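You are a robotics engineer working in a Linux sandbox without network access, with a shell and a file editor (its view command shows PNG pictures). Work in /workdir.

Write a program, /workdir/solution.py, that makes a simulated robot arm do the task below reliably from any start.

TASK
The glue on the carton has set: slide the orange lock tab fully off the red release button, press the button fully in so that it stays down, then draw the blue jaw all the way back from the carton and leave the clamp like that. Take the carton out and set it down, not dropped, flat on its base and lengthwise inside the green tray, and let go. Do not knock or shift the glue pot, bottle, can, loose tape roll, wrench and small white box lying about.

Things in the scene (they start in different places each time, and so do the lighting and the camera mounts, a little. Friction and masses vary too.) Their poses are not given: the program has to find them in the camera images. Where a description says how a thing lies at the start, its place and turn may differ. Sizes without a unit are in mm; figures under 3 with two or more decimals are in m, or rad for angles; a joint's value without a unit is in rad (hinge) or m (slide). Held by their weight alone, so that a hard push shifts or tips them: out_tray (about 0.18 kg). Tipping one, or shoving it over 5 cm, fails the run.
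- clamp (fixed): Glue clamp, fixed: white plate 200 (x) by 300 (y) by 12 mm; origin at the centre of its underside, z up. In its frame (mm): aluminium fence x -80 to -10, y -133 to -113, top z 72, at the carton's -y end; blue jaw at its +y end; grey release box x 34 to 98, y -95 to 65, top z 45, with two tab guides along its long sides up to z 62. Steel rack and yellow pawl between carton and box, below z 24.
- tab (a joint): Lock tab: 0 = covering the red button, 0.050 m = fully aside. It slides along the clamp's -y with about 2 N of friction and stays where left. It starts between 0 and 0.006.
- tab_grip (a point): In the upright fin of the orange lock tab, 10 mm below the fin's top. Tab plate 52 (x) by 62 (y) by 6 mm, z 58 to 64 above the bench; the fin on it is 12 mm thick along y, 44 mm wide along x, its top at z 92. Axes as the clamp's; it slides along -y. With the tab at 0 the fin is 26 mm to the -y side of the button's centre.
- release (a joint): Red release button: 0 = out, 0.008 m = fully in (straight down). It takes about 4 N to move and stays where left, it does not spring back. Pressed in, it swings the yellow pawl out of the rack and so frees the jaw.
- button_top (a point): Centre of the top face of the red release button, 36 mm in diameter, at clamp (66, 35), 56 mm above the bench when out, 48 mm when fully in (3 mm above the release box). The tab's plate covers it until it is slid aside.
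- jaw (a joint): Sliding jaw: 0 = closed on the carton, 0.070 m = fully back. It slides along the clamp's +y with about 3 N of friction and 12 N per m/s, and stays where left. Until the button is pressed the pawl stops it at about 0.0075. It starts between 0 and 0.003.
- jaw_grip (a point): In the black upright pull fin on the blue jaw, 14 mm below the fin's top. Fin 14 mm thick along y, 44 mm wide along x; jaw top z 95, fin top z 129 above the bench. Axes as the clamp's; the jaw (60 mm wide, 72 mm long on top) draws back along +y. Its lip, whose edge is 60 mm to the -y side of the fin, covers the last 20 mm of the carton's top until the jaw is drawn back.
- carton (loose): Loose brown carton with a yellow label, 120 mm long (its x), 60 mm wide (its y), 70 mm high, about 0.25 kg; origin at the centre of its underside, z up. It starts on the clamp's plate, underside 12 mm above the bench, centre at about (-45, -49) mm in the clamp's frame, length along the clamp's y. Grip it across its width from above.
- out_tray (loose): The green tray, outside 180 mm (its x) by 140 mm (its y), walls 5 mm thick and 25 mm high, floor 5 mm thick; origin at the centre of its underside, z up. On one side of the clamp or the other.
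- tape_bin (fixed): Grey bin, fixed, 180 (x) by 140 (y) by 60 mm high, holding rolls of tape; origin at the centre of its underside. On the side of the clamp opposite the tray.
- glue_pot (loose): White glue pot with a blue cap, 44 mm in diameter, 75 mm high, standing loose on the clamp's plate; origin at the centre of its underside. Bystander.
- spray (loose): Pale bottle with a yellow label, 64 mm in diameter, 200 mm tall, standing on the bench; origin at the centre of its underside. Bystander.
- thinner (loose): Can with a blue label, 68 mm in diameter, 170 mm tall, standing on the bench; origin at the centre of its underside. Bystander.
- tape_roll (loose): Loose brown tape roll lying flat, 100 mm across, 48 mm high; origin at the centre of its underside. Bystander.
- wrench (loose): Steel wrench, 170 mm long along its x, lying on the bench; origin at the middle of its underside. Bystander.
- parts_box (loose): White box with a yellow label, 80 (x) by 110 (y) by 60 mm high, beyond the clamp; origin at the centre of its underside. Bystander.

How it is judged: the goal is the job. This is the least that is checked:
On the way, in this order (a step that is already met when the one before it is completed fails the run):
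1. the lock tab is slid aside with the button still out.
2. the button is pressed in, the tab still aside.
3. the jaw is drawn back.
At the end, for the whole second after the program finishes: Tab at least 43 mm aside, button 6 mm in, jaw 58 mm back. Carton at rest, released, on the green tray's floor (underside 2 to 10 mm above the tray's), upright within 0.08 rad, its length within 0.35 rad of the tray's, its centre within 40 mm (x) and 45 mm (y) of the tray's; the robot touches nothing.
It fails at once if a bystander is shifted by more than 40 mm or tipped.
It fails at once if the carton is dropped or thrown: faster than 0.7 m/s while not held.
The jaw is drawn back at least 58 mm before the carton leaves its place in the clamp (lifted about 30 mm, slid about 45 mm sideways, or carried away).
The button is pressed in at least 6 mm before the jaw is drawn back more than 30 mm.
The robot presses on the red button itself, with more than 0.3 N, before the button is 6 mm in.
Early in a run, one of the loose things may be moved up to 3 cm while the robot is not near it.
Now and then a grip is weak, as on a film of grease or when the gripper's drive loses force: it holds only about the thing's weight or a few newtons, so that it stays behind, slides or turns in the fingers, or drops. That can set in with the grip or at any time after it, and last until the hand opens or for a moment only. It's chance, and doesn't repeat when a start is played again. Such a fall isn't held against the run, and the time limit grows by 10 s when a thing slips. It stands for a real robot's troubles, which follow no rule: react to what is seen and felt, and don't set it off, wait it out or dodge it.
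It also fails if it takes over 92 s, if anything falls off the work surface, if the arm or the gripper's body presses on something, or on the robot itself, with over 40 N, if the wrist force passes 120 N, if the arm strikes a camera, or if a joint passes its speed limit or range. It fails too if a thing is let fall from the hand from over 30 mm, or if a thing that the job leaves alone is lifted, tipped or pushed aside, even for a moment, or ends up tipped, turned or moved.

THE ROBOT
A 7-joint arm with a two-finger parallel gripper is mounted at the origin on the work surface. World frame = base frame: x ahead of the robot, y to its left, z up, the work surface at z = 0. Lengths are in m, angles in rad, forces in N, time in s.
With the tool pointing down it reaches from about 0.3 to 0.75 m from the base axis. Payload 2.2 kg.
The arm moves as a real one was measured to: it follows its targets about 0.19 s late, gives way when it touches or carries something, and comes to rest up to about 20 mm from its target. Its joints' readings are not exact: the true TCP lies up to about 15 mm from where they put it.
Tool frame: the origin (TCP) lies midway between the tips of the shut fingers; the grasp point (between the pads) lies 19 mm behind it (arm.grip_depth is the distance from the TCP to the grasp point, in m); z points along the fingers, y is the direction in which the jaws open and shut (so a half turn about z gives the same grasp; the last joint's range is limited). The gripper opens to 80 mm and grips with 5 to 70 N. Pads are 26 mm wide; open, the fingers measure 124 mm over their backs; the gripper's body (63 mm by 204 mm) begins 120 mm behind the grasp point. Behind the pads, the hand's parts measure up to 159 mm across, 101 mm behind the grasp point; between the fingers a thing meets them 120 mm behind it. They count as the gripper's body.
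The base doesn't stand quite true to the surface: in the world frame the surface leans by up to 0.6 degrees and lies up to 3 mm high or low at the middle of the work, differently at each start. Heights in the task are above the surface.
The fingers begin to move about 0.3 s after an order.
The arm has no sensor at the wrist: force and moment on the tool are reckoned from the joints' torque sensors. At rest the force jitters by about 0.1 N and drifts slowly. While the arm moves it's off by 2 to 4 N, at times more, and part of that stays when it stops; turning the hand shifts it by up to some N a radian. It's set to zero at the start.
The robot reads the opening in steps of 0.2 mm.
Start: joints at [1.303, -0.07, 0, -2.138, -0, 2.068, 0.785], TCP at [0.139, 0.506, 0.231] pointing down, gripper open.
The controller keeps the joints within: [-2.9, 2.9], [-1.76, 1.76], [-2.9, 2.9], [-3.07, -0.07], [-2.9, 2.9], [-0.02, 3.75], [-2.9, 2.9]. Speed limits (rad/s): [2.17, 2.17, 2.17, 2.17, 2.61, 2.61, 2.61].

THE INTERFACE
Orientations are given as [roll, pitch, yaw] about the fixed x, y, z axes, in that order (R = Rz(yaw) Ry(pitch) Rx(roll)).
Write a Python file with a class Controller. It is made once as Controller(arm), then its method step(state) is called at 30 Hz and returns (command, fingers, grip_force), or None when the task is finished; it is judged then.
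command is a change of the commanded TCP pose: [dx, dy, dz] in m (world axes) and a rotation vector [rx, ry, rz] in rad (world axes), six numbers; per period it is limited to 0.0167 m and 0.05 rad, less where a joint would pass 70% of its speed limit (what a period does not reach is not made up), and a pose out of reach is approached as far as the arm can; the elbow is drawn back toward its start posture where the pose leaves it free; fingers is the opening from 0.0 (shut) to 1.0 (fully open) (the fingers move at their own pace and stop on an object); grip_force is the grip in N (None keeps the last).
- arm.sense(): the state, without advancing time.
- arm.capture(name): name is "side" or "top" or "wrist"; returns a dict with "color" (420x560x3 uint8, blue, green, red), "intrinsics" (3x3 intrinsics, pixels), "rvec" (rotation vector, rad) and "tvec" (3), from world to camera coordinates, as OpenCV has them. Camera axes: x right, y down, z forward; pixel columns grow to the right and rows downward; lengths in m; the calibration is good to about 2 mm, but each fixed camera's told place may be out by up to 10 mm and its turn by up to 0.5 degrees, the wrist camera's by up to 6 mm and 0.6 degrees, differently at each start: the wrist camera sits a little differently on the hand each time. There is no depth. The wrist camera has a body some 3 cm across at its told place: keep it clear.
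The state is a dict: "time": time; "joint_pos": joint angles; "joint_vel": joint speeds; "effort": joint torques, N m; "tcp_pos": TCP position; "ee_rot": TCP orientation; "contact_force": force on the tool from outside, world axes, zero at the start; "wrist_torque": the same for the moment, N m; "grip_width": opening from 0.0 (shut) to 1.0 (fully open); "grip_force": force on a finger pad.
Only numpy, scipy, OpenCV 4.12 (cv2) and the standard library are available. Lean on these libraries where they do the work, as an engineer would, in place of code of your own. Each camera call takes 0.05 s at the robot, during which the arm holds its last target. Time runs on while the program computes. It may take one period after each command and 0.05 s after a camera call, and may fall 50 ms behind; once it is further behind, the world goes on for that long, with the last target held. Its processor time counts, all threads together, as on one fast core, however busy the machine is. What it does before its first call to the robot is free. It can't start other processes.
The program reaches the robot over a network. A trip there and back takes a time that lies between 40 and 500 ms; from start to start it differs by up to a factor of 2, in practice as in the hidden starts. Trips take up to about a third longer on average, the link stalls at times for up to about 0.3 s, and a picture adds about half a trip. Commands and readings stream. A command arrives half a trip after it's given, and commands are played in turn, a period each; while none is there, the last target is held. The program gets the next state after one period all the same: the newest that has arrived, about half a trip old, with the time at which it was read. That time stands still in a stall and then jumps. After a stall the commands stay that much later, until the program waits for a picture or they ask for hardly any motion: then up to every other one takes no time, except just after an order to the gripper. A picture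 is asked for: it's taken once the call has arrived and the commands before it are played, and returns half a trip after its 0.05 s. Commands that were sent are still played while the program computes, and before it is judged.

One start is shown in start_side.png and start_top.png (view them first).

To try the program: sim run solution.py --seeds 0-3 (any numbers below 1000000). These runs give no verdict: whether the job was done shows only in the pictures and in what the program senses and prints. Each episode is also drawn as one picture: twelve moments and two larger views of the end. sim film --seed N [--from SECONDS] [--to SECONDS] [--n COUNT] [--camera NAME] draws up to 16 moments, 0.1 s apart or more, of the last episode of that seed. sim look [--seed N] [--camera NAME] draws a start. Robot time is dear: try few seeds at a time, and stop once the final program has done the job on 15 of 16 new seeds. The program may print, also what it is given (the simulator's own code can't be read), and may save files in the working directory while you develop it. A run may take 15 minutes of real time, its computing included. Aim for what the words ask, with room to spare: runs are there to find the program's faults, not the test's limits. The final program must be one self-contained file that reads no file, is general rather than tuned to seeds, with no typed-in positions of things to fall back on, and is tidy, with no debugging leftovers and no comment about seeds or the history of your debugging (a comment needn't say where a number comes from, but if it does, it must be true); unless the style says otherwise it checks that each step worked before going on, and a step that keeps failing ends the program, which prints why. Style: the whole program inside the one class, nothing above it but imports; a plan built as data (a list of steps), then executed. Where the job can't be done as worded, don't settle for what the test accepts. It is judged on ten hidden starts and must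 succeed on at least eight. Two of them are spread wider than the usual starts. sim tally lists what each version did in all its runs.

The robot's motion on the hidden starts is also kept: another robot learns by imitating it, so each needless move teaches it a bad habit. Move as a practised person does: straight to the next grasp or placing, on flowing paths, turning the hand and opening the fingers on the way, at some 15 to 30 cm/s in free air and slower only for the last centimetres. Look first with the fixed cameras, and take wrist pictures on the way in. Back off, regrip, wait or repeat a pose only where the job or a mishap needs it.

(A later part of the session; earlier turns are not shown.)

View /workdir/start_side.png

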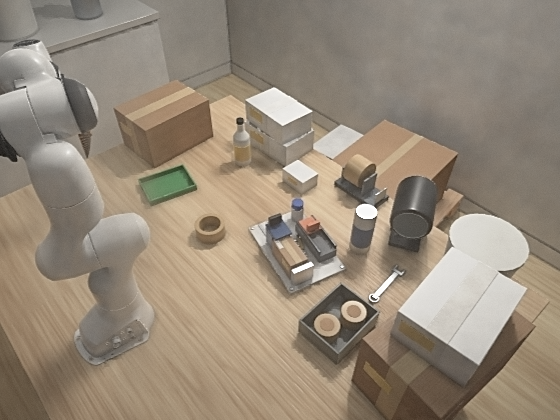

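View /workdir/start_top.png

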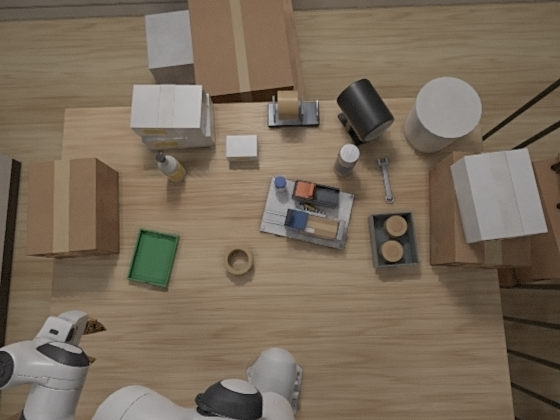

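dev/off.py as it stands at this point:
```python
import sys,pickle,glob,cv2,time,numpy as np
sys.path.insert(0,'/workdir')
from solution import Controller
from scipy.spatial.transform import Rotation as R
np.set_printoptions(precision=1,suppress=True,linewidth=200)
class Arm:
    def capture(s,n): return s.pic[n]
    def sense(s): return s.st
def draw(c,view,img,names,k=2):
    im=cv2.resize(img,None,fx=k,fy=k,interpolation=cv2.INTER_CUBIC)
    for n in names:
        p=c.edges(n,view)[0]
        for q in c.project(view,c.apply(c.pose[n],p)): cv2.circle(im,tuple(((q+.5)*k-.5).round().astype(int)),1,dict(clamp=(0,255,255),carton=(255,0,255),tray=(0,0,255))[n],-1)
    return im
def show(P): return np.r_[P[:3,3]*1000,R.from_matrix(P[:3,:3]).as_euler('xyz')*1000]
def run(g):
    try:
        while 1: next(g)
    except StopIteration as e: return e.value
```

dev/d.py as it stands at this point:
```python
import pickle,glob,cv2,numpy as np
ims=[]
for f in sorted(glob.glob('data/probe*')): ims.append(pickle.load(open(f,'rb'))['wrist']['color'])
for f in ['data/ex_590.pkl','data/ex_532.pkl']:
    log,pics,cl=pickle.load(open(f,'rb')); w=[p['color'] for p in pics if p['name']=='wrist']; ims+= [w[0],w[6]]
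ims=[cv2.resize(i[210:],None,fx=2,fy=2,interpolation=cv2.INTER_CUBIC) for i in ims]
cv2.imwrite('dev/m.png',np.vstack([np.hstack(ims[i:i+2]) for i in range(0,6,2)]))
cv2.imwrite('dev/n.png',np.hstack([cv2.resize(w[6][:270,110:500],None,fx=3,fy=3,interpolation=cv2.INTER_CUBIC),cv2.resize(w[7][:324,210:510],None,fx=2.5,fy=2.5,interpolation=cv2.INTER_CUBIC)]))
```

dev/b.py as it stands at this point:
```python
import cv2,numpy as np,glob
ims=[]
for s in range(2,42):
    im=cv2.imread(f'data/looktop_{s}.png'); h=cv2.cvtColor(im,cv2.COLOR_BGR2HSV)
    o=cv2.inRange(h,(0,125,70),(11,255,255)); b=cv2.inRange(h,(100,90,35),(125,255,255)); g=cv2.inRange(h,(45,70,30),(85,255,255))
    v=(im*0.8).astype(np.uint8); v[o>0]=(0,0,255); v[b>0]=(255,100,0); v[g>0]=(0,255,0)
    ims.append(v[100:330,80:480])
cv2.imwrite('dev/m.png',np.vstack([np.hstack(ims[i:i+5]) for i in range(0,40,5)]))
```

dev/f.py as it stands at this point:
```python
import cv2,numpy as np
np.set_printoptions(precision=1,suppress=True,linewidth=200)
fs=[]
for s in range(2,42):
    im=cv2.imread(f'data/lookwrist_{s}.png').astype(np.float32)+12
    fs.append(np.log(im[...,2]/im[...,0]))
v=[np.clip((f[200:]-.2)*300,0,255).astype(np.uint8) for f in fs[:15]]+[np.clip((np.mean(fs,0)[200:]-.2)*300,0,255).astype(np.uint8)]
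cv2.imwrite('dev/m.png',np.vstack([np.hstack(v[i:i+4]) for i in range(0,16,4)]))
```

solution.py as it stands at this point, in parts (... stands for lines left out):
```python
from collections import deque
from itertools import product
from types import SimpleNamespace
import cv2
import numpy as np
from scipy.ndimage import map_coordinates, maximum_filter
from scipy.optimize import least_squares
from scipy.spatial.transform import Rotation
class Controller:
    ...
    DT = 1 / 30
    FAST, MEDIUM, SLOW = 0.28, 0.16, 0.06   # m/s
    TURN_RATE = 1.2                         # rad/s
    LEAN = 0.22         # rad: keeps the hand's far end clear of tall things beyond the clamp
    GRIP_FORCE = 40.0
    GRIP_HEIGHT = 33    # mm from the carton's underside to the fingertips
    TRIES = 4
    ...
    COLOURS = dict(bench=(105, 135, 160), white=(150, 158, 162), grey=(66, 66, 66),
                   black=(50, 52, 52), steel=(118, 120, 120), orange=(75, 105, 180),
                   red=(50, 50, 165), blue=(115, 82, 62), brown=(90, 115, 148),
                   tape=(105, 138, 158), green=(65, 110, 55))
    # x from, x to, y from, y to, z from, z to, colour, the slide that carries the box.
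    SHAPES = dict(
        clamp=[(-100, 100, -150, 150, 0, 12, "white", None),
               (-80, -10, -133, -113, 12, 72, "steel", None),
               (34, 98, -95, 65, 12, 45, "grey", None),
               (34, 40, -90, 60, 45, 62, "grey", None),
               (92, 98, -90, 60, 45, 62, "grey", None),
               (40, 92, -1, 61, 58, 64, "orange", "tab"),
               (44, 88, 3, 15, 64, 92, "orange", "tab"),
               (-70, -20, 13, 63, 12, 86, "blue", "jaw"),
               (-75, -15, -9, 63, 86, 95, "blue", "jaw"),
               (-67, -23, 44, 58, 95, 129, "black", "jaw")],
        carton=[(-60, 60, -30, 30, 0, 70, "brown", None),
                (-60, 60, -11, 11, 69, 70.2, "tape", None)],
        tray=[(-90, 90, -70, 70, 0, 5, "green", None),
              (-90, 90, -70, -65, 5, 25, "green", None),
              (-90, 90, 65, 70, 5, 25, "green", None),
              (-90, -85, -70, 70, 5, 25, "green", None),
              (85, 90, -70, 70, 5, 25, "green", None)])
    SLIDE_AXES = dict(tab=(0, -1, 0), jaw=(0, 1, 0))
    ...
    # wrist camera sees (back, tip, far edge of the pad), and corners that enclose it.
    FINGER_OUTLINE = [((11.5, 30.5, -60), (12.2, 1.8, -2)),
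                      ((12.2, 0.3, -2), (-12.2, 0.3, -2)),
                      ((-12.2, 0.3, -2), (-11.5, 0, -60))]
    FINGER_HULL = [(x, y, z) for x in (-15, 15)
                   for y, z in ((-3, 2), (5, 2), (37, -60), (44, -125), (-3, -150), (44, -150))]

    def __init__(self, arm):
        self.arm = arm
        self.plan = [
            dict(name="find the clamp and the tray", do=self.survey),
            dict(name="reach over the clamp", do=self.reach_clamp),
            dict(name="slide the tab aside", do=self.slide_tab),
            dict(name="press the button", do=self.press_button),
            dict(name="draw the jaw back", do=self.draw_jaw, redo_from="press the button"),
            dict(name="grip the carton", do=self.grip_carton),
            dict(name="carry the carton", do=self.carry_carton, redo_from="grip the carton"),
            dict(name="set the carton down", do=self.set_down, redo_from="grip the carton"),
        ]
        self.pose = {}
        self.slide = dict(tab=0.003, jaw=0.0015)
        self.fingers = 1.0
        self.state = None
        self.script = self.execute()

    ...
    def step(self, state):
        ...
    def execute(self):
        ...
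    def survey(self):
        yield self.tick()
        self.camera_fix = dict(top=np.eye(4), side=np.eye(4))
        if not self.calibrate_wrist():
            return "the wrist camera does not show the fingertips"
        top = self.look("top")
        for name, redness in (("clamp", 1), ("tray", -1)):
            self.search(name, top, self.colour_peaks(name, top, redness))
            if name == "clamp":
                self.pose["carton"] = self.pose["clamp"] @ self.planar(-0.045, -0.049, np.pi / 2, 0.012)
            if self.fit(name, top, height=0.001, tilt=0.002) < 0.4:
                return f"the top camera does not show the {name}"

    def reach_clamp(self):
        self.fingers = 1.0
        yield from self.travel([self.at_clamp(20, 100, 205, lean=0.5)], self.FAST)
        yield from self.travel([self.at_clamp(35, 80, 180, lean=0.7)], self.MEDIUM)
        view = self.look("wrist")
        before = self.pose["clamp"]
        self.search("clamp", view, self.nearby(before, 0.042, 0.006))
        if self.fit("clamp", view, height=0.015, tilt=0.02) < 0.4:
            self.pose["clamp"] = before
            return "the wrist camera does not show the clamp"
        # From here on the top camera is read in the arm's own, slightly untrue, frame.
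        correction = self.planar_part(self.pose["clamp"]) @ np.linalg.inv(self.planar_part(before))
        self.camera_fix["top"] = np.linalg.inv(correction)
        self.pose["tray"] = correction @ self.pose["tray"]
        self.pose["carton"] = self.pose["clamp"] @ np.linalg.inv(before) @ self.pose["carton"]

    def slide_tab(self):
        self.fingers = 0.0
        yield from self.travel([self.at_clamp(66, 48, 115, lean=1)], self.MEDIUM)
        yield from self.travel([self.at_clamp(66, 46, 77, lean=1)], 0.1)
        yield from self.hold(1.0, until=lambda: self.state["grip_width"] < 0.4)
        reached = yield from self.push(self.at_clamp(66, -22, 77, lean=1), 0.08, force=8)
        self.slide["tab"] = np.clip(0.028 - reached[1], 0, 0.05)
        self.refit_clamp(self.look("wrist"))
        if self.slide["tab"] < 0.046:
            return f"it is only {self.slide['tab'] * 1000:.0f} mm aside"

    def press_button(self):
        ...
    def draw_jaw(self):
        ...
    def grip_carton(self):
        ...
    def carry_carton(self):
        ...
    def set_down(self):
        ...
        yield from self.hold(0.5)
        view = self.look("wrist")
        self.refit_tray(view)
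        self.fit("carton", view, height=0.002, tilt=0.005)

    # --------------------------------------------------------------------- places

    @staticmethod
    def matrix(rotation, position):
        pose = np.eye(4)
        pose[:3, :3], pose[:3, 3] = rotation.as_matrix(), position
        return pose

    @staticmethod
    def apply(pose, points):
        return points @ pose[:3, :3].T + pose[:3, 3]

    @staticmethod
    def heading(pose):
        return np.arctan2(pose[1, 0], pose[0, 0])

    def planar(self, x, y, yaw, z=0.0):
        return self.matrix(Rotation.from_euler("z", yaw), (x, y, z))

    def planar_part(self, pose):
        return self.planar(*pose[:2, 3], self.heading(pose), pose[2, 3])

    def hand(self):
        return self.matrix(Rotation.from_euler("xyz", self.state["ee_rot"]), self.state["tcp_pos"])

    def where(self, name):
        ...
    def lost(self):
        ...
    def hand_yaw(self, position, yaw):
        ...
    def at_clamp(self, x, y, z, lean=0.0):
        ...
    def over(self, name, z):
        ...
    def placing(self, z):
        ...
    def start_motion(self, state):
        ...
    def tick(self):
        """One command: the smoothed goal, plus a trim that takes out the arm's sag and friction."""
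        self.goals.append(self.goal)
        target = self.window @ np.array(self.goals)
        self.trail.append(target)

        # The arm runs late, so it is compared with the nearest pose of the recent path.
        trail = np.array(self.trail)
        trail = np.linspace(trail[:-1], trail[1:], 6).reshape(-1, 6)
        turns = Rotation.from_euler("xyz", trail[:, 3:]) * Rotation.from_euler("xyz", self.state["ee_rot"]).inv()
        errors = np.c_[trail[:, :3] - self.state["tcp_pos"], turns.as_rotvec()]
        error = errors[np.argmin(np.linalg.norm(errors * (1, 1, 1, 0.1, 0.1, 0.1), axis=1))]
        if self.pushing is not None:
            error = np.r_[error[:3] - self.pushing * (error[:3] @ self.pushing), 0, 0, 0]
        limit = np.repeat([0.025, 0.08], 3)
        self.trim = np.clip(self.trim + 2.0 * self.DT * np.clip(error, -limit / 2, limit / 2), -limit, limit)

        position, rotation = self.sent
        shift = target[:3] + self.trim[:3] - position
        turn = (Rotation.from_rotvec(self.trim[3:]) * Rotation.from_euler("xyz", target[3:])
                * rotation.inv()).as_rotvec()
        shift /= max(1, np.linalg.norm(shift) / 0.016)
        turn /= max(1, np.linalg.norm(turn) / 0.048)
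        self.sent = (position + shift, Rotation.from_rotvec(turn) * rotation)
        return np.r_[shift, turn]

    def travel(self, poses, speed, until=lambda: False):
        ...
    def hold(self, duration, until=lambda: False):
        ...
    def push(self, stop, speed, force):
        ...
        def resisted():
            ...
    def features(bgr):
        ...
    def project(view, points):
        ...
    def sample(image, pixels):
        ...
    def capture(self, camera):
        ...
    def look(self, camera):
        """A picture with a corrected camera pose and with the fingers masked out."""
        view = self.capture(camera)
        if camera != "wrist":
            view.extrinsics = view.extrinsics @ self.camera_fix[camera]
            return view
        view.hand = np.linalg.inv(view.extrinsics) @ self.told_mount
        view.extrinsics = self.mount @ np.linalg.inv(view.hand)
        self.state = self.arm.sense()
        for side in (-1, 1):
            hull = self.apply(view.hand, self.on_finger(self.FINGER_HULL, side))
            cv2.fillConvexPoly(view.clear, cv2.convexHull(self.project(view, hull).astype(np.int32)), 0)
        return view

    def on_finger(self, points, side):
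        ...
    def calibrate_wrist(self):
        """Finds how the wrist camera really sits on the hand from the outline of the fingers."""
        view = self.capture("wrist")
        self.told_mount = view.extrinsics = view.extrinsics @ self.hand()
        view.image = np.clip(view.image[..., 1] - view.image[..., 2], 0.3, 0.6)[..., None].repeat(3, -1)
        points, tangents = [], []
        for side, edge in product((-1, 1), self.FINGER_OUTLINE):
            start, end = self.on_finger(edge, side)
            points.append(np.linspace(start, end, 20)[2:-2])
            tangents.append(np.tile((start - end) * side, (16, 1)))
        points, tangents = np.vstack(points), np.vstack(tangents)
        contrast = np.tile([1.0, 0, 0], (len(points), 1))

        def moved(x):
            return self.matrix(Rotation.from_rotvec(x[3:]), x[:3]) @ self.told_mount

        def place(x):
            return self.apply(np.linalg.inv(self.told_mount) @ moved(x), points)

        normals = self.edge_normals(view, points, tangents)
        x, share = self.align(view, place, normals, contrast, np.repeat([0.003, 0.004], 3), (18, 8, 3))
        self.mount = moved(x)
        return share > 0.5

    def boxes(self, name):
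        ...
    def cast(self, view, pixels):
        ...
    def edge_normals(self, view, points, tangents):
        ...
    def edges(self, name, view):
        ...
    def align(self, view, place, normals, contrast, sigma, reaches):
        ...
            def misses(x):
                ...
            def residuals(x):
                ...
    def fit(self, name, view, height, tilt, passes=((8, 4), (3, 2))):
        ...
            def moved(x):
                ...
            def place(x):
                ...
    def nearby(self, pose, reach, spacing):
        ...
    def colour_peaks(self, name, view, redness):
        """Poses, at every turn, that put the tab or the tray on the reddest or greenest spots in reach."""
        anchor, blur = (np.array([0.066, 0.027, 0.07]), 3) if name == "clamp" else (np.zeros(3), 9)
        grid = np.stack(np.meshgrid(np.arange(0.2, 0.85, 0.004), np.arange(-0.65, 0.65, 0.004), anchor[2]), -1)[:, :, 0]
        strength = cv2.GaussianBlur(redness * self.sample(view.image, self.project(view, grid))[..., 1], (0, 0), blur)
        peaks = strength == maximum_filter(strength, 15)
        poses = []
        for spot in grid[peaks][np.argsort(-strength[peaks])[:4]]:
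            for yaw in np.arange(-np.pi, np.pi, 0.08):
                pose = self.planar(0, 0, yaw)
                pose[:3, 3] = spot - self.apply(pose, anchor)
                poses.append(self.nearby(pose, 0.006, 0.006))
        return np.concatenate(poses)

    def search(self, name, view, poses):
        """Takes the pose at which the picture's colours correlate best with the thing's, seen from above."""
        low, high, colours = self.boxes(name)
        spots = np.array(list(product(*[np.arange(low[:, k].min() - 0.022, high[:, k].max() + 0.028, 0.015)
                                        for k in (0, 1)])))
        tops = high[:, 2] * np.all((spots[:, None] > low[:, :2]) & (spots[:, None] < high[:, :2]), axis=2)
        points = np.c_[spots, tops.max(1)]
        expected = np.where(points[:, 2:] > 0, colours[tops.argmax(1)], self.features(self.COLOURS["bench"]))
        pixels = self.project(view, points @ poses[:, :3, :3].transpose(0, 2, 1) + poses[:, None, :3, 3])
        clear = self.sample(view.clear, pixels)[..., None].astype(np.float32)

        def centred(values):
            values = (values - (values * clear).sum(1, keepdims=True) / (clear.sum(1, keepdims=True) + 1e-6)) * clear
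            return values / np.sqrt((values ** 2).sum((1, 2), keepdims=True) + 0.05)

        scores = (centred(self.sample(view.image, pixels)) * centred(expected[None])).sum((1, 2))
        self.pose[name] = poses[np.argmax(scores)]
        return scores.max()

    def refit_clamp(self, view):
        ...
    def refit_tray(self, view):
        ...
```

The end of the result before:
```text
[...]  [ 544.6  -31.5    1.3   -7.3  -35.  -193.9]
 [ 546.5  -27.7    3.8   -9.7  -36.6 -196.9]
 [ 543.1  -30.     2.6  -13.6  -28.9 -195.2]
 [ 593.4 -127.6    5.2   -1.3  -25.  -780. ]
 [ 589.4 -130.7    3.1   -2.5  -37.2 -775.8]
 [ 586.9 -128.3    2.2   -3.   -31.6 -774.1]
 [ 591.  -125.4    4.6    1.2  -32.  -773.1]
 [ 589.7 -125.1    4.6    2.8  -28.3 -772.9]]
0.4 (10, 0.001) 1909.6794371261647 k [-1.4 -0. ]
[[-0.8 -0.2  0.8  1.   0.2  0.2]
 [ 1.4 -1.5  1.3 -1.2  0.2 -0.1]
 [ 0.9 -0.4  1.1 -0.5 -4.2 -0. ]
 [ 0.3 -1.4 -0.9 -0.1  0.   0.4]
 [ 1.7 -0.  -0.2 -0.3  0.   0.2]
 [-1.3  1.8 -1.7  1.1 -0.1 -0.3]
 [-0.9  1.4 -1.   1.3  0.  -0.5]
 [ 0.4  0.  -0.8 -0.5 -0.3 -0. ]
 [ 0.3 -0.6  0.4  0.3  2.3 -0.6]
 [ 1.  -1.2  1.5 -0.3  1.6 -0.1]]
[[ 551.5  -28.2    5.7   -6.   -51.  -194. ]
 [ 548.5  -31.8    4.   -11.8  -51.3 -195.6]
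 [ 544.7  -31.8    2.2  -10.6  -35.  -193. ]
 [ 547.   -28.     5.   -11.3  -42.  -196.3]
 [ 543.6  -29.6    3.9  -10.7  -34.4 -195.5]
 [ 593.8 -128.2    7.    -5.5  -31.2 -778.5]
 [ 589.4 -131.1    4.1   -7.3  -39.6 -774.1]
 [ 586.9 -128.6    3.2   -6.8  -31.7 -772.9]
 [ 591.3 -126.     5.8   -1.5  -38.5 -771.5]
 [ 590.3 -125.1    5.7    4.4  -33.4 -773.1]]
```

```bash
cd /workdir; python3 - <<'E'
s=open('solution.py').read()
def rep(a,b):
    global s
    assert s.count(a)==1,a
    s=s.replace(a,b)
def between(a,b,new):
    global s
    i=s.index(a); j=s.index(b,i); s=s[:i]+new+s[j:]
rep('(-80, -10, -133, -113, 12, 72','(-79, -11, -132, -114, 12, 72')
rep('13, 63, 12, 86','12, 62, 12, 89'); rep('-9, 63, 86, 95','-9, 63, 89, 95')
rep('''        self.state = None
''','''        self.twist = np.zeros(3)
        self.top_offset = np.zeros(3)
        self.state = None
''')
rep('''        self.camera_fix = dict(top=np.eye(4), side=np.eye(4))
''','')
between('        before = self.pose["clamp"]\n        self.search','    def slide_tab','''        level = self.pose["clamp"]
        self.search("clamp", view, self.nearby(level, 0.048, 0.008))
        self.seat_carton()
        if self.fit("clamp", view, height=0.015, tilt=0.03) < 0.4:
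            self.pose["clamp"] = level
            return "the wrist camera does not show the clamp"
        # The clamp is level and the top camera has its heading, so any other turn seen from the
        # wrist is an error in the hand's readings. What shift remains is put on the top camera.
        seen, tips = self.pose["clamp"], view.hand[:3, 3]
        twist = Rotation.from_matrix(level[:3, :3] @ seen[:3, :3].T)
        self.twist = Rotation.from_euler("z", -np.arctan2(tips[1], tips[0])).apply(twist.as_rotvec())
        self.trim[3:] -= twist.as_rotvec()
        self.top_offset = tips + twist.apply(seen[:3, 3] - tips) - level[:3, 3]
        self.pose["clamp"] = level.copy()
        self.pose["clamp"][:3, 3] += self.top_offset
        self.pose["tray"][:3, 3] += self.top_offset
        self.seat_carton()

''')
rep('''self.pose["carton"] = self.pose["clamp"] @ self.planar(-0.045, -0.049, np.pi / 2, 0.012)''','self.seat_carton()')
between('    def planar_part','    def where','''    def seat_carton(self):
        self.pose["carton"] = self.pose["clamp"] @ self.planar(-0.045, -0.049, np.pi / 2, 0.012)

    def hand_as_read(self):
        return self.matrix(Rotation.from_euler("xyz", self.state["ee_rot"]), self.state["tcp_pos"])

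    def hand(self, as_read=None):
        """The hand's pose, freed of the twist in its readings, which turns with the arm's base joint."""
        pose = self.hand_as_read() if as_read is None else as_read
        twist = Rotation.from_euler("z", np.arctan2(pose[1, 3], pose[0, 3])).apply(self.twist)
        return self.matrix(Rotation.from_rotvec(twist) * Rotation.from_matrix(pose[:3, :3]), pose[:3, 3])

''')
rep('Rotation.from_euler("xyz", self.state["ee_rot"]).inv()','Rotation.from_matrix(self.hand()[:3, :3].T)')
rep('view.extrinsics @ self.camera_fix[camera]','view.extrinsics @ self.matrix(Rotation.identity(), -self.top_offset)')
rep('view.hand = np.linalg.inv(view.extrinsics) @ self.told_mount','view.hand = self.hand(np.linalg.inv(view.extrinsics) @ self.told_mount)')
rep('view.extrinsics @ self.hand()','view.extrinsics @ self.hand_as_read()')
rep('[0.025, 0.08]','[0.025, 0.12]')
between('        poses = []\n','    def search','''        turns = np.array([self.planar(0, 0, yaw) for yaw in np.arange(-np.pi, np.pi, 0.1)])
        turns[:, :3, 3] = -turns[:, :3, :3] @ anchor
        spots = grid[peaks][np.argsort(-strength[peaks])[:4]]
        return np.concatenate([self.planar(x, y, 0, z) @ turns for x, y, z in spots])

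''')
between('        pixels = self.project(view, points @ poses','        self.pose[name] = poses[','''        cameras = (view.intrinsics @ view.extrinsics[:3] @ poses).astype(np.float32)
        pixels = cameras @ np.c_[points, np.ones(len(points))].T.astype(np.float32)
        pixels = (pixels[:, :2] / pixels[:, 2:]).transpose(0, 2, 1)
        clear = self.sample(view.clear, pixels).astype(np.float32)
        seen = self.sample(view.image, pixels) * clear[..., None]
        count = clear.sum(1) + 1e-6
        seen_sum, expected_sum = np.einsum("nkc->nc", seen), clear @ expected
        covariance = np.einsum("nkc,kc->n", seen, expected) - (seen_sum * expected_sum).sum(1) / count
        seen_spread = np.einsum("nkc,nkc->n", seen, seen) - (seen_sum ** 2).sum(1) / count
        expected_spread = clear @ (expected ** 2).sum(1) - (expected_sum ** 2).sum(1) / count
        scores = covariance / np.sqrt((seen_spread + 0.05) * (expected_spread + 0.05))
''')
rep('''top, redness))
''','''top, redness))
            self.search(name, top, self.nearby(self.pose[name], 0.018, 0.006))
''')
rep("    def __init__(self, arm):\n","    def __init__(self, arm):\n        cv2.setNumThreads(1)\n")
open('solution.py','w').write(s)
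E
cat > dev/j.py <<'E'
from off import *
d=pickle.load(open(glob.glob('data/probe*')[0],'rb')); out=[]
for s in range(2,42):
    a=Arm(); a.st=d['st']; a.pic=dict(top=dict(d['top'],color=cv2.imread(f'data/looktop_{s}.png')),wrist=dict(d['wrist'],color=cv2.imread(f'data/lookwrist_{s}.png')))
    c=Controller(a); c.start_motion(a.st); c.state=a.st; q=[]
    al=c.align
    def align(*x): r=al(*x); q.append(r[1]); return r
    c.align=align
    t=time.time(); r=run(c.survey()); t=time.time()-t
    print(s,r,'%.2f'%t,np.array(q)*100,show(c.pose['clamp'])[[0,1,5]],show(c.pose['tray'])[[0,1,5]],show(np.linalg.inv(c.mount)@c.told_mount))
    out.append(draw(c,c.look('top'),a.pic['top']['color'],['clamp','tray'],1)[100:330,80:480])
cv2.imwrite('dev/m.png',np.vstack([np.hstack(out[i:i+5]) for i in range(0,40,5)]))
E
OMP_NUM_THREADS=1 python3 dev/j.py
```

View /workdir/dev/m.png

```text
2 None 0.20 [96.9 65.7 78.2 76.1 87.4] [ 584.5 -116.7 -834.8] [ 531.6  276.8 2908.6] [ 3.9 -1.1 -1.1  1.9  0.9 -3.8]
3 None 0.25 [95.8 65.5 82.  77.8 96.4] [ 559.3  -53.9 -269.3] [447.7 318.  243.4] [-0.7 -0.2  1.4  0.1  0.1 -1.1]
4 None 0.24 [97.9 71.4 82.7 66.3 77. ] [606.3 -47.8 205.1] [398.  255.3 -96.1] [-2.  -0.3 -5.1 -1.6 -0.6  1.5]
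5 None 0.16 [97.9 73.3 80.6 69.8 84.9] [579.6 127.  -65.9] [  471.9  -409.7 -2943.8] [-4.8 -1.6 -3.4  0.6  0.2 -2.1]
6 None 0.19 [ 96.9  77.1  85.8  96.1 100. ] [ 559.3   37.6 -218. ] [ 425.2 -258.1  150.8] [-0.4 -1.9  3.5 -1.4  0.3  2.9]
7 None 0.17 [97.9 77.3 86.6 76.3 88.2] [ 515.7   77.8 -201. ] [507.7 349.  -29.7] [-0.3  1.3  0.3 -0.2  0.6 -0.3]
8 None 0.16 [95.8 70.6 80.6 79.7 94.1] [569.3  40.5 245.3] [ 377.3  374.9 3056.2] [ 1.   1.8  1.5  2.1  0.3 -5.6]
9 None 0.17 [99.  68.8 80.8 68.  84.8] [ 631.3  -75.3 -115.6] [  401.2  -288.8 -2965.4] [-0.6 -2.6  0.9  0.7  0.1  1. ]
10 None 0.18 [99.  70.  82.2 70.3 94.9] [594.2  76.  210. ] [ 446.3  412.7 -166.4] [ 2.7  3.8 -3.5 -1.9  0.4  1.6]
11 None 0.19 [96.9 69.5 86.3 77.2 88. ] [ 585.7  -69.1 -604.8] [  389.5   229.8 -2980.8] [ 3.9 -2.2 -2.3  2.4  0.7 -4. ]
12 None 0.21 [94.8 68.  81.1 75.  89. ] [652.9  98.7 114.2] [  545.6  -244.9 -2921.1] [-2.5  0.8  4.2 -0.6 -0.3  0.4]
13 None 0.17 [97.9 74.7 83.4 80.3 96.5] [561.5  21.3 -57.5] [ 369.  -377.1 3076.2] [-0.2 -3.3  2.   9.5 -0.1  1.3]
14 None 0.18 [ 91.7  83.3  91.   93.5 100. ] [ 515.4  -72.8 -219.6] [430.2 438.1 -43.1] [ 1.8 -1.1  1.1 -0.3  0.4  0.9]
15 None 0.19 [86.5 76.4 85.  86.  97.8] [ 541.2  -50.8 -583.3] [  429.7   304.1 -2930.7] [-1.2  5.7  4.5 -0.6  0.7 -0.9]
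16 None 0.16 [ 93.8  68.2  88.8  93.2 100. ] [644.5  44.5 135.4] [ 392.  -434.   299.5] [ 2.6  1.   3.4  1.7  0.8 -1.6]
17 None 0.18 [ 95.8  78.   87.5  96.1 100. ] [627.9   1.4 -62.5] [ 368.1  260.6 -314.9] [-3.8  0.7  3.5  1.8 -0.8 -3.2]
18 None 0.22 [99.  74.5 85.6 70.4 90.4] [ 523.2   54.5 -367.3] [ 594.   348.7 -335.4] [ 3.  -1.   3.1  1.2  0.6 -1.4]
19 None 0.28 [96.9 76.  85.  73.2 96.3] [ 537.6  -12.9 -171.4] [542.3 350.3  61.4] [ 0.8  3.  -0.7  2.  -0.4 -6.4]
20 None 0.28 [94.8 71.7 82.9 78.7 98.3] [ 541.1 -105.9 -405.9] [  401.5  -372.7 -2968.7] [-0.6 -0.2  1.9 -1.3  0.8  1.7]
21 None 0.29 [91.7 85.1 91.9 75.3 91. ] [ 490.6   44.5 -429.1] [  369.7  -361.6 -3023.3] [-2.7 -0.4  1.6  1.8 -0.1 -0.4]
22 None 0.23 [96.9 82.1 87.  83.9 93.8] [626.    3.8 562.6] [577.3 306.  183.5] [ 1.  -0.8 -1.4  0.5 -0.1  1.5]
23 None 0.23 [93.8 76.  87.3 66.5 76.3] [ 530.4   -1.4 -494.8] [ 558.9 -337.5  -98.4] [ 1.  -0.8  4.5  3.2  0.8 -2.4]
24 None 0.24 [96.9 78.2 84.7 78.1 98.3] [489.6  53.7 428.6] [ 383.5 -301.7   22.7] [-5.2  4.5 -2.9 -1.2 -0.6  2.2]
25 None 0.24 [91.7 71.9 86.2 78.8 98.8] [ 639.5   53.6 -260.2] [406.  275.3  36.2] [ 1.7  4.1  1.  -1.8 -0.1  1.5]
26 None 0.22 [99.  71.8 79.4 65.5 94. ] [604.7  -7.9 548.7] [ 512.7  319.9 -188. ] [ 4.1  1.4  0.8 -0.5  0.6 -1. ]
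27 None 0.23 [95.8 79.1 84.6 54.4 71.6] [ 545.3 -121.  -701.6] [ 490.5 -463.3 3044.2] [-1.2 -3.9 -1.7  4.2 -0.5 -1.5]
28 None 0.21 [85.4 67.8 85.3 67.1 88.4] [498.8  30.8  66.7] [ 513.5 -305.5 -147.7] [-3.8  2.8 -0.7 -0.1 -0.9  0. ]
29 None 0.23 [97.9 81.2 84.5 72.9 94.2] [ 583.6   59.3 -347. ] [ 538.4 -288.9 3133.1] [ 2.4 -0.6  2.  -0.8  0.1  2. ]
30 None 0.39 [ 92.7  82.2  90.7  98.9 100. ] [ 527.4  -68.2 -176.5] [ 401.1 -335.6  167.9] [ 2.3  0.2 -2.2 -1.1 -0.4  1.2]
31 None 0.18 [95.8 69.6 85.5 74.2 83.8] [ 510.8   14.3 -234.7] [  564.7  -366.7 -2935.1] [-3.6 -4.6  0.8  3.8 -0.2 -3.9]
32 the top camera does not show the tray 0.17 [96.9 78.7 84.4 21.6 32.4] [549.9 118.7  87.6] [  485.6   418.5 -1548.3] [-0.9  1.   1.8  2.4  0.3 -5. ]
33 None 0.30 [86.5 76.1 83.6 76.9 97.6] [ 666.8  -25.2 -496.2] [466.7 402.1 109.1] [-5.8 -0.1 -1.2  0.  -0.7 -1.2]
34 None 0.28 [89.6 75.2 88.7 81.2 97.3] [ 497.7  -50.7 -293.7] [475.1 331.4 271.7] [ 2.7  2.3  1.6  1.   0.3 -0.2]
35 None 0.19 [ 96.9  79.2  85.5  83.8 100. ] [498.4 -54.6  11. ] [ 471.3  239.1 -264. ] [ 2.7 -1.  -4.3 -2.1  0.4  5.1]
36 None 0.30 [95.8 85.  90.6 73.8 97. ] [ 533.5  -19.8 -158.5] [ 407.9 -404.8 2994.9] [-1.7 -2.  -2.5  0.3 -1.2  0.1]
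37 None 0.26 [100.   71.4  82.3  75.3  94.1] [ 533.6 -107.3  186.8] [ 412.6 -475.7 -157.7] [ 0.8  1.1 -4.6  0.6 -1.  -2.4]
38 None 0.16 [93.8 77.5 85.2 68.3 98.8] [671.4 -13.  470.7] [585.7 388.  -19.5] [ 2.1 -0.9  2.   1.3  0.5 -1.6]
39 None 0.18 [96.9 63.8 78.5 75.1 97.6] [647.9 -45.2 -76.6] [542.1 325.1 -20.1] [-2.9 -2.5  0.3  0.1  0.   0.9]
40 None 0.21 [96.9 77.6 85.1 75.1 99.1] [ 511.8 -109.6 -556.9] [ 475.6 -412.  3025.7] [ 0.5  4.1 -5.3 -1.6 -0.1  2.4]
41 None 0.16 [ 95.8  80.7  87.3  91.  100. ] [596.7  -7.6 483.8] [ 459.8 -376.7  274.9] [-3.4 -0.2  4.1  2.5  0.3 -3.1]
```

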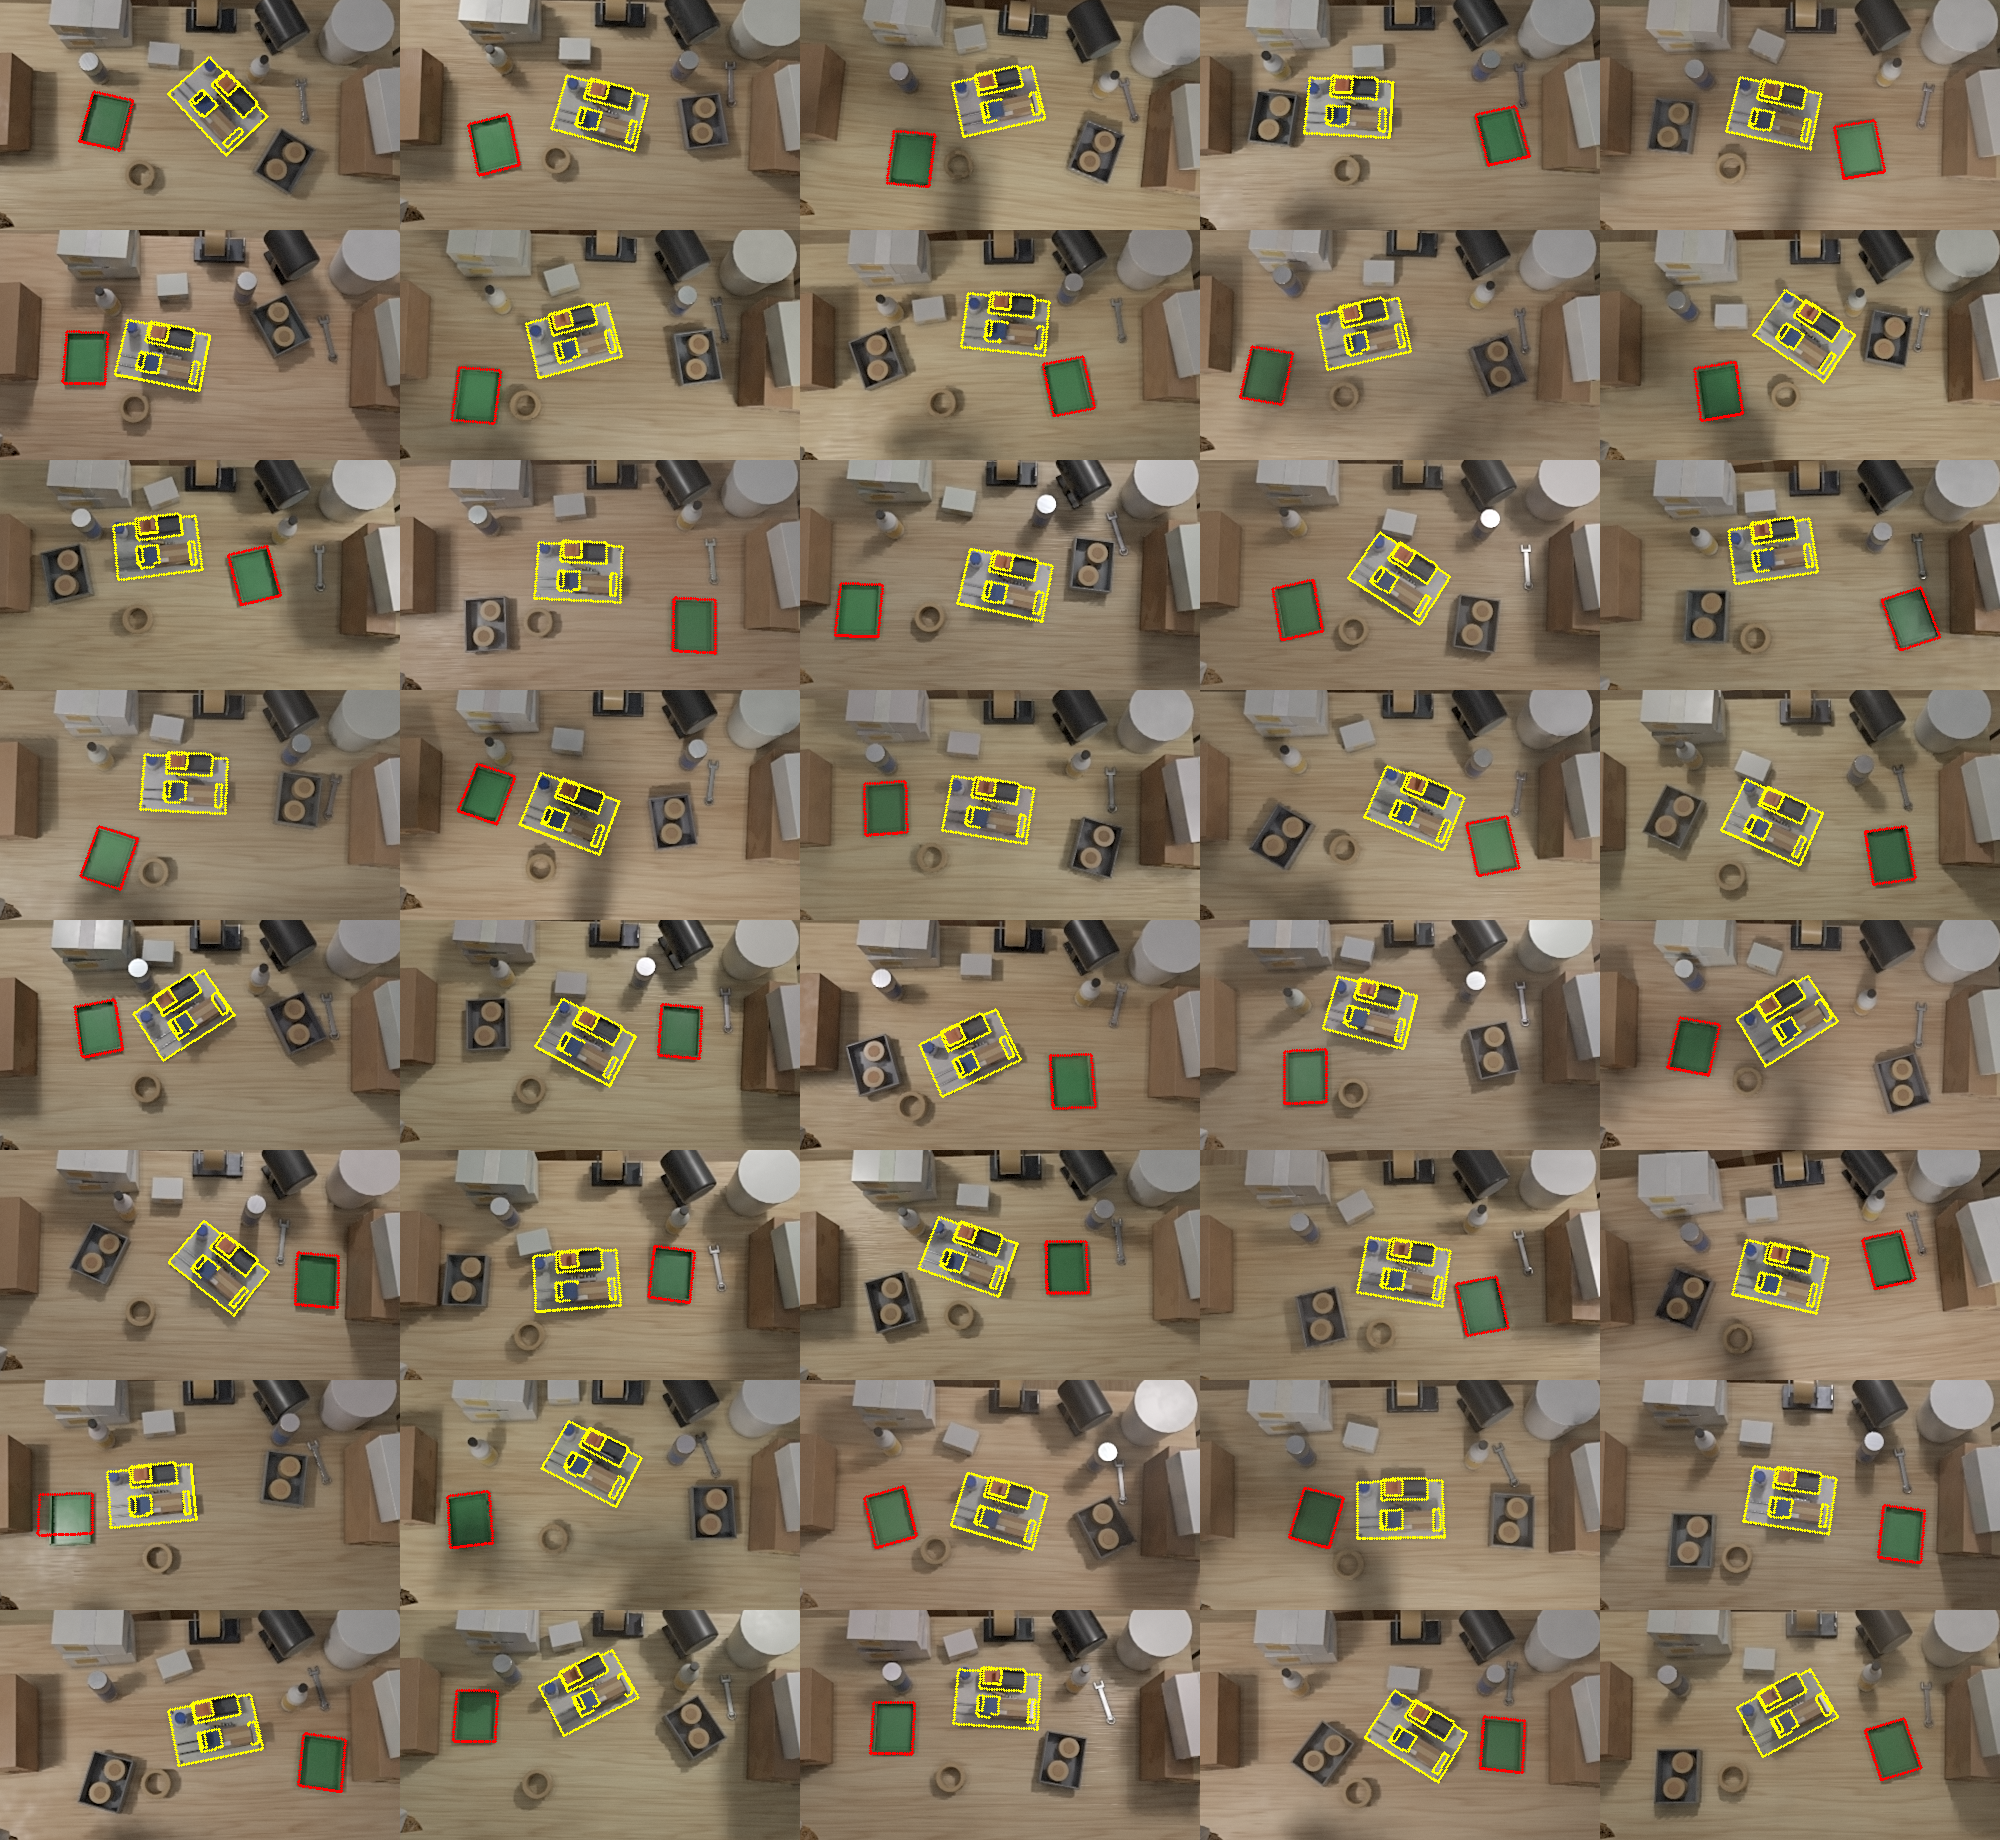

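```bash
cd /workdir; cat > dev/ed.py <<'E'
class Ed:
    def __init__(s): s.s=open('/workdir/solution.py').read()
    def rep(s,a,b):
        assert s.s.count(a)==1,(s.s.count(a),a)
        s.s=s.s.replace(a,b)
    def between(s,a,b,new):
        i=s.s.index(a); j=s.s.index(b,i) if b else len(s.s); s.s=s.s[:i]+new+s.s[j:]
    def save(s): open('/workdir/solution.py','w').write(s.s)
E
cd dev; python3 - <<'E'
from ed import Ed
e=Ed()
e.rep('''    @staticmethod
    def project''','''    @staticmethod
    def cue(name, features):
        """What sets a thing apart. For the tray any greenness counts in full, as glare pales it."""
        if name != "tray":
            return features
        return np.clip(features[..., 1:2], -0.06, 0.1) * np.float32([0, 1, 0])

    @staticmethod
    def project''')
e.rep('''        strength = cv2.GaussianBlur(redness * self.sample(view.image, self.project(view, grid))[..., 1], (0, 0), blur)
''','''        seen = self.cue(name, self.sample(view.image, self.project(view, grid)))
        strength = cv2.GaussianBlur(redness * seen[..., 1], (0, 0), blur)
''')
e.rep('(np.zeros(3), 9)','(np.zeros(3), 14)')
e.rep('''        cameras = (view''','''        expected = self.cue(name, expected)
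        cameras = (view''')
e.rep('seen = self.sample(view.image, pixels) * clear','seen = self.cue(name, self.sample(view.image, pixels)) * clear')
e.save()
E
cd ..; OMP_NUM_THREADS=1 python3 dev/j.py | cut -c1-100 | awk '$2!="None" || $1==32 || $1==16 || $1==25'
cat > dev/wrap.py <<'E'

import pickle, time, os
Base=Controller
class Controller(Base):
    def __init__(s,arm):
        s.log=[]; s.pics=[]; s.fits=[]; s.cur=''
        class A:
            def sense(_): return arm.sense()
            def capture(_,n):
                d=arm.capture(n); s.pics.append(dict(d,name=n,st=arm.sense(),i=len(s.log),cur=s.cur,pose={k:v.copy() for k,v in s.pose.items()},slide=dict(s.slide))); return d
        super().__init__(A())
        def wrap(f,n):
            def g(*a,**k):
                s.cur=n; r=yield from f(*a,**k); print('%.1f done %s'%(s.state['time'],n),r,{k:round(float(v)*1000,1) for k,v in s.slide.items()}); return r
            return g
        for p in s.plan: p['do']=wrap(p['do'],p['name'])
    def fit(s,name,view,*a,**k):
        b=s.pose[name].copy(); t=time.process_time(); q=super().fit(name,view,*a,**k); t=time.process_time()-t
        P=s.pose[name]; r=lambda v:np.round(v*1000,1)
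        print('   fit',name,s.pics[-1]['name'],'%.2f cpu %.2f'%(q,t),r(P[:3,3]),r(Rotation.from_matrix(P[:3,:3]).as_euler('xyz')),'d',r(P[:3,3]-b[:3,3]))
        pts=s.edges(name,view)[0]
        if len(pts): s.fits.append((len(s.pics)-1,name,s.project(view,s.apply(P,pts))))
        return q
    def step(s,st):
        s.hook(st); c=super().step(st)
        s.log.append(dict(st=st,ref=s.trail[-1].copy(),trim=s.trim.copy(),cur=s.cur,f=s.fingers,c=c,clamp=s.pose.get('clamp'),push=s.pushing is not None))
        if c is None:
            for n in ('top','side','wrist'): s.arm.capture(n)
            fn='/workdir/data/run_%d_%d.pkl'%(time.time()%100000,os.getpid()); print(fn,np.round(s.twist*1000),np.round(s.top_offset*1000))
            pickle.dump(dict(log=s.log,pics=s.pics,fits=s.fits,twist=s.twist,mount=s.mount,told=s.told_mount,off=s.top_offset),open(fn,'wb'))
        return c
    def hook(s,st): pass
E
cat > dev/go.sh <<'E'
cd /workdir; cat solution.py dev/wrap.py $2 > dev/logged.py; sim run dev/logged.py --seeds $1
E
cat > dev/show.py <<'E'
import pickle,sys,cv2,numpy as np
np.set_printoptions(precision=1,suppress=True,linewidth=200,formatter=dict(float=lambda v:'%6.1f'%v))
d=pickle.load(open(sys.argv[1],'rb')); k=int(sys.argv[2]) if len(sys.argv)>2 else 0
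ims=[]
for i,p in enumerate(d['pics']):
    im=p['color'].copy()
    for j,n,px in d['fits']:
        if j==i:
            for q in px.round().astype(int): cv2.circle(im,tuple(q),1 if p['name']=='wrist' else 0,dict(clamp=(0,255,255),carton=(255,0,255),tray=(0,0,255))[n],-1)
    cv2.putText(im,'%d %.1f %s'%(i,p['st']['time'],p['cur']),(5,15),0,.5,(255,255,255),1); ims.append(im)
ims=ims[2:]
while len(ims)%3: ims.append(ims[0]*0)
cv2.imwrite('/workdir/dev/m.png',np.vstack([np.hstack(ims[i:i+3]) for i in range(0,len(ims),3)]))
if k:
  for i,l in enumerate(d['log']):
    if i%k==0 and l['clamp'] is not None:
        C=np.linalg.inv(l['clamp']); f=lambda p:(C[:3,:3]@p+C[:3,3])*1000; st=l['st']
        print('%5.2f'%st['time'],l['cur'][:5],'P' if l['push'] else ' ',f(l['ref'][:3]),f(st['tcp_pos']),C[:3,:3]@l['trim'][:3]*1000,C[:3,:3]@st['contact_force'],'%.2f %.0f'%(st['grip_width'],st['grip_force']))
E
bash dev/go.sh 3
```

```text
16 None 0.32 [ 93.8  68.2  88.8  91.5 100. ] [644.5  44.5 135.4] [  392.   -434.  -2840.5] [ 2.6  1.
25 None 0.18 [91.7 71.9 86.2 81.1 98.8] [ 639.5   53.6 -260.2] [  406.    275.3 -3106.4] [ 1.7  4.1 
32 None 0.23 [96.9 78.7 84.4 90.2 95.3] [549.9 118.7  87.6] [466.8 396.5  45.9] [-0.9  1.   1.8  2.4
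seed 3: ran (22.67 s, 0.06 s of it while the program computed)
  peaks (forces smoothed over 0.04 s; joint_speed as a share of its limit): {'wrist_N': 16.95, 'joint_speed': 0.5}
  printed:
       fit clamp top 0.83 cpu 0.06 [ 5.349e+02 -3.040e+01 -3.000e-01] [-1.000e-01 -5.000e-01 -2.344e+02] d [ 1.5 -4.  -0.3]
       fit tray top 1.00 cpu 0.04 [409.4 341.2  -0.5] [ 1.0000e-01 -0.0000e+00 -2.8738e+03] d [ -2.6 -14.8  -0.5]
    0.0 done find the clamp and the tray None {'tab': 7.4, 'jaw': 1.2}
       fit clamp wrist 0.43 cpu 0.10 [539.3 -26.8   2.6] [ -17.2  -31.3 -201.7] d [ 4.4 -4.4  2.9]
    3.1 done reach over the clamp None {'tab': 6.5, 'jaw': 0.8}
       fit clamp wrist 0.45 cpu 0.10 [532.7 -21.8   4.1] [   2.6    1.1 -236.5] d [2.8 0.1 4.2]
    6.2 done slide the tab aside None {'tab': 50.7, 'jaw': 1.1}
    8.5 done press the button None {'tab': 50.7, 'jaw': 1.1}
    11.8 done draw the jaw back None {'tab': 50.7, 'jaw': 70.0}
       fit clamp wrist 0.36 cpu 0.06 [532.5 -22.5   1.7] [   8.8   -3.6 -230.1] d [-0.3 -0.7 -2.4]
       fit carton wrist 0.86 cpu 0.04 [482.  -62.6  14.9] [ 1.4000e+00 -4.0000e-01  1.3357e+03] d [ 7.2 -3.5  3.1]
       fit tray top 0.97 cpu 0.04 [425.4 341.9  -2.5] [ 3.0000e-01 -1.0000e-01 -2.8733e+03] d [ -3.1 -13.9  -2.2]
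    14.7 done grip the carton None {'tab': 50.7, 'jaw': 70.0}
       fit tray wrist 0.98 cpu 0.08 [435.1 343.5  -3.9] [ 2.5000e+00 -4.0000e-01 -2.8639e+03] d [ 3.7  1.7 -1.3]
    17.1 done carry the carton None {'tab': 50.7, 'jaw': 70.0}
       fit tray wrist 0.91 cpu 0.05 [435.2 343.5  -4.8] [ 1.7000e+00 -3.2000e+00 -2.8672e+03] d [-5.9  6.  -0.9]
       fit carton wrist 0.98 cpu 0.05 [436.7 347.8   9.9] [  8.3  16.9 293.7] d [-2.3  7.9  0.6]
    20.7 done set the carton down None {'tab': 50.7, 'jaw': 70.0}
    20.7 s: the clamp is open and the carton is in the tray.
    /workdir/data/run_20277_7645.pkl [ 28.  22. -32.] [-5.  9.  0.]
seed 3 drawn, picture: /workdir/pics/film_5_3.png
1 run
```

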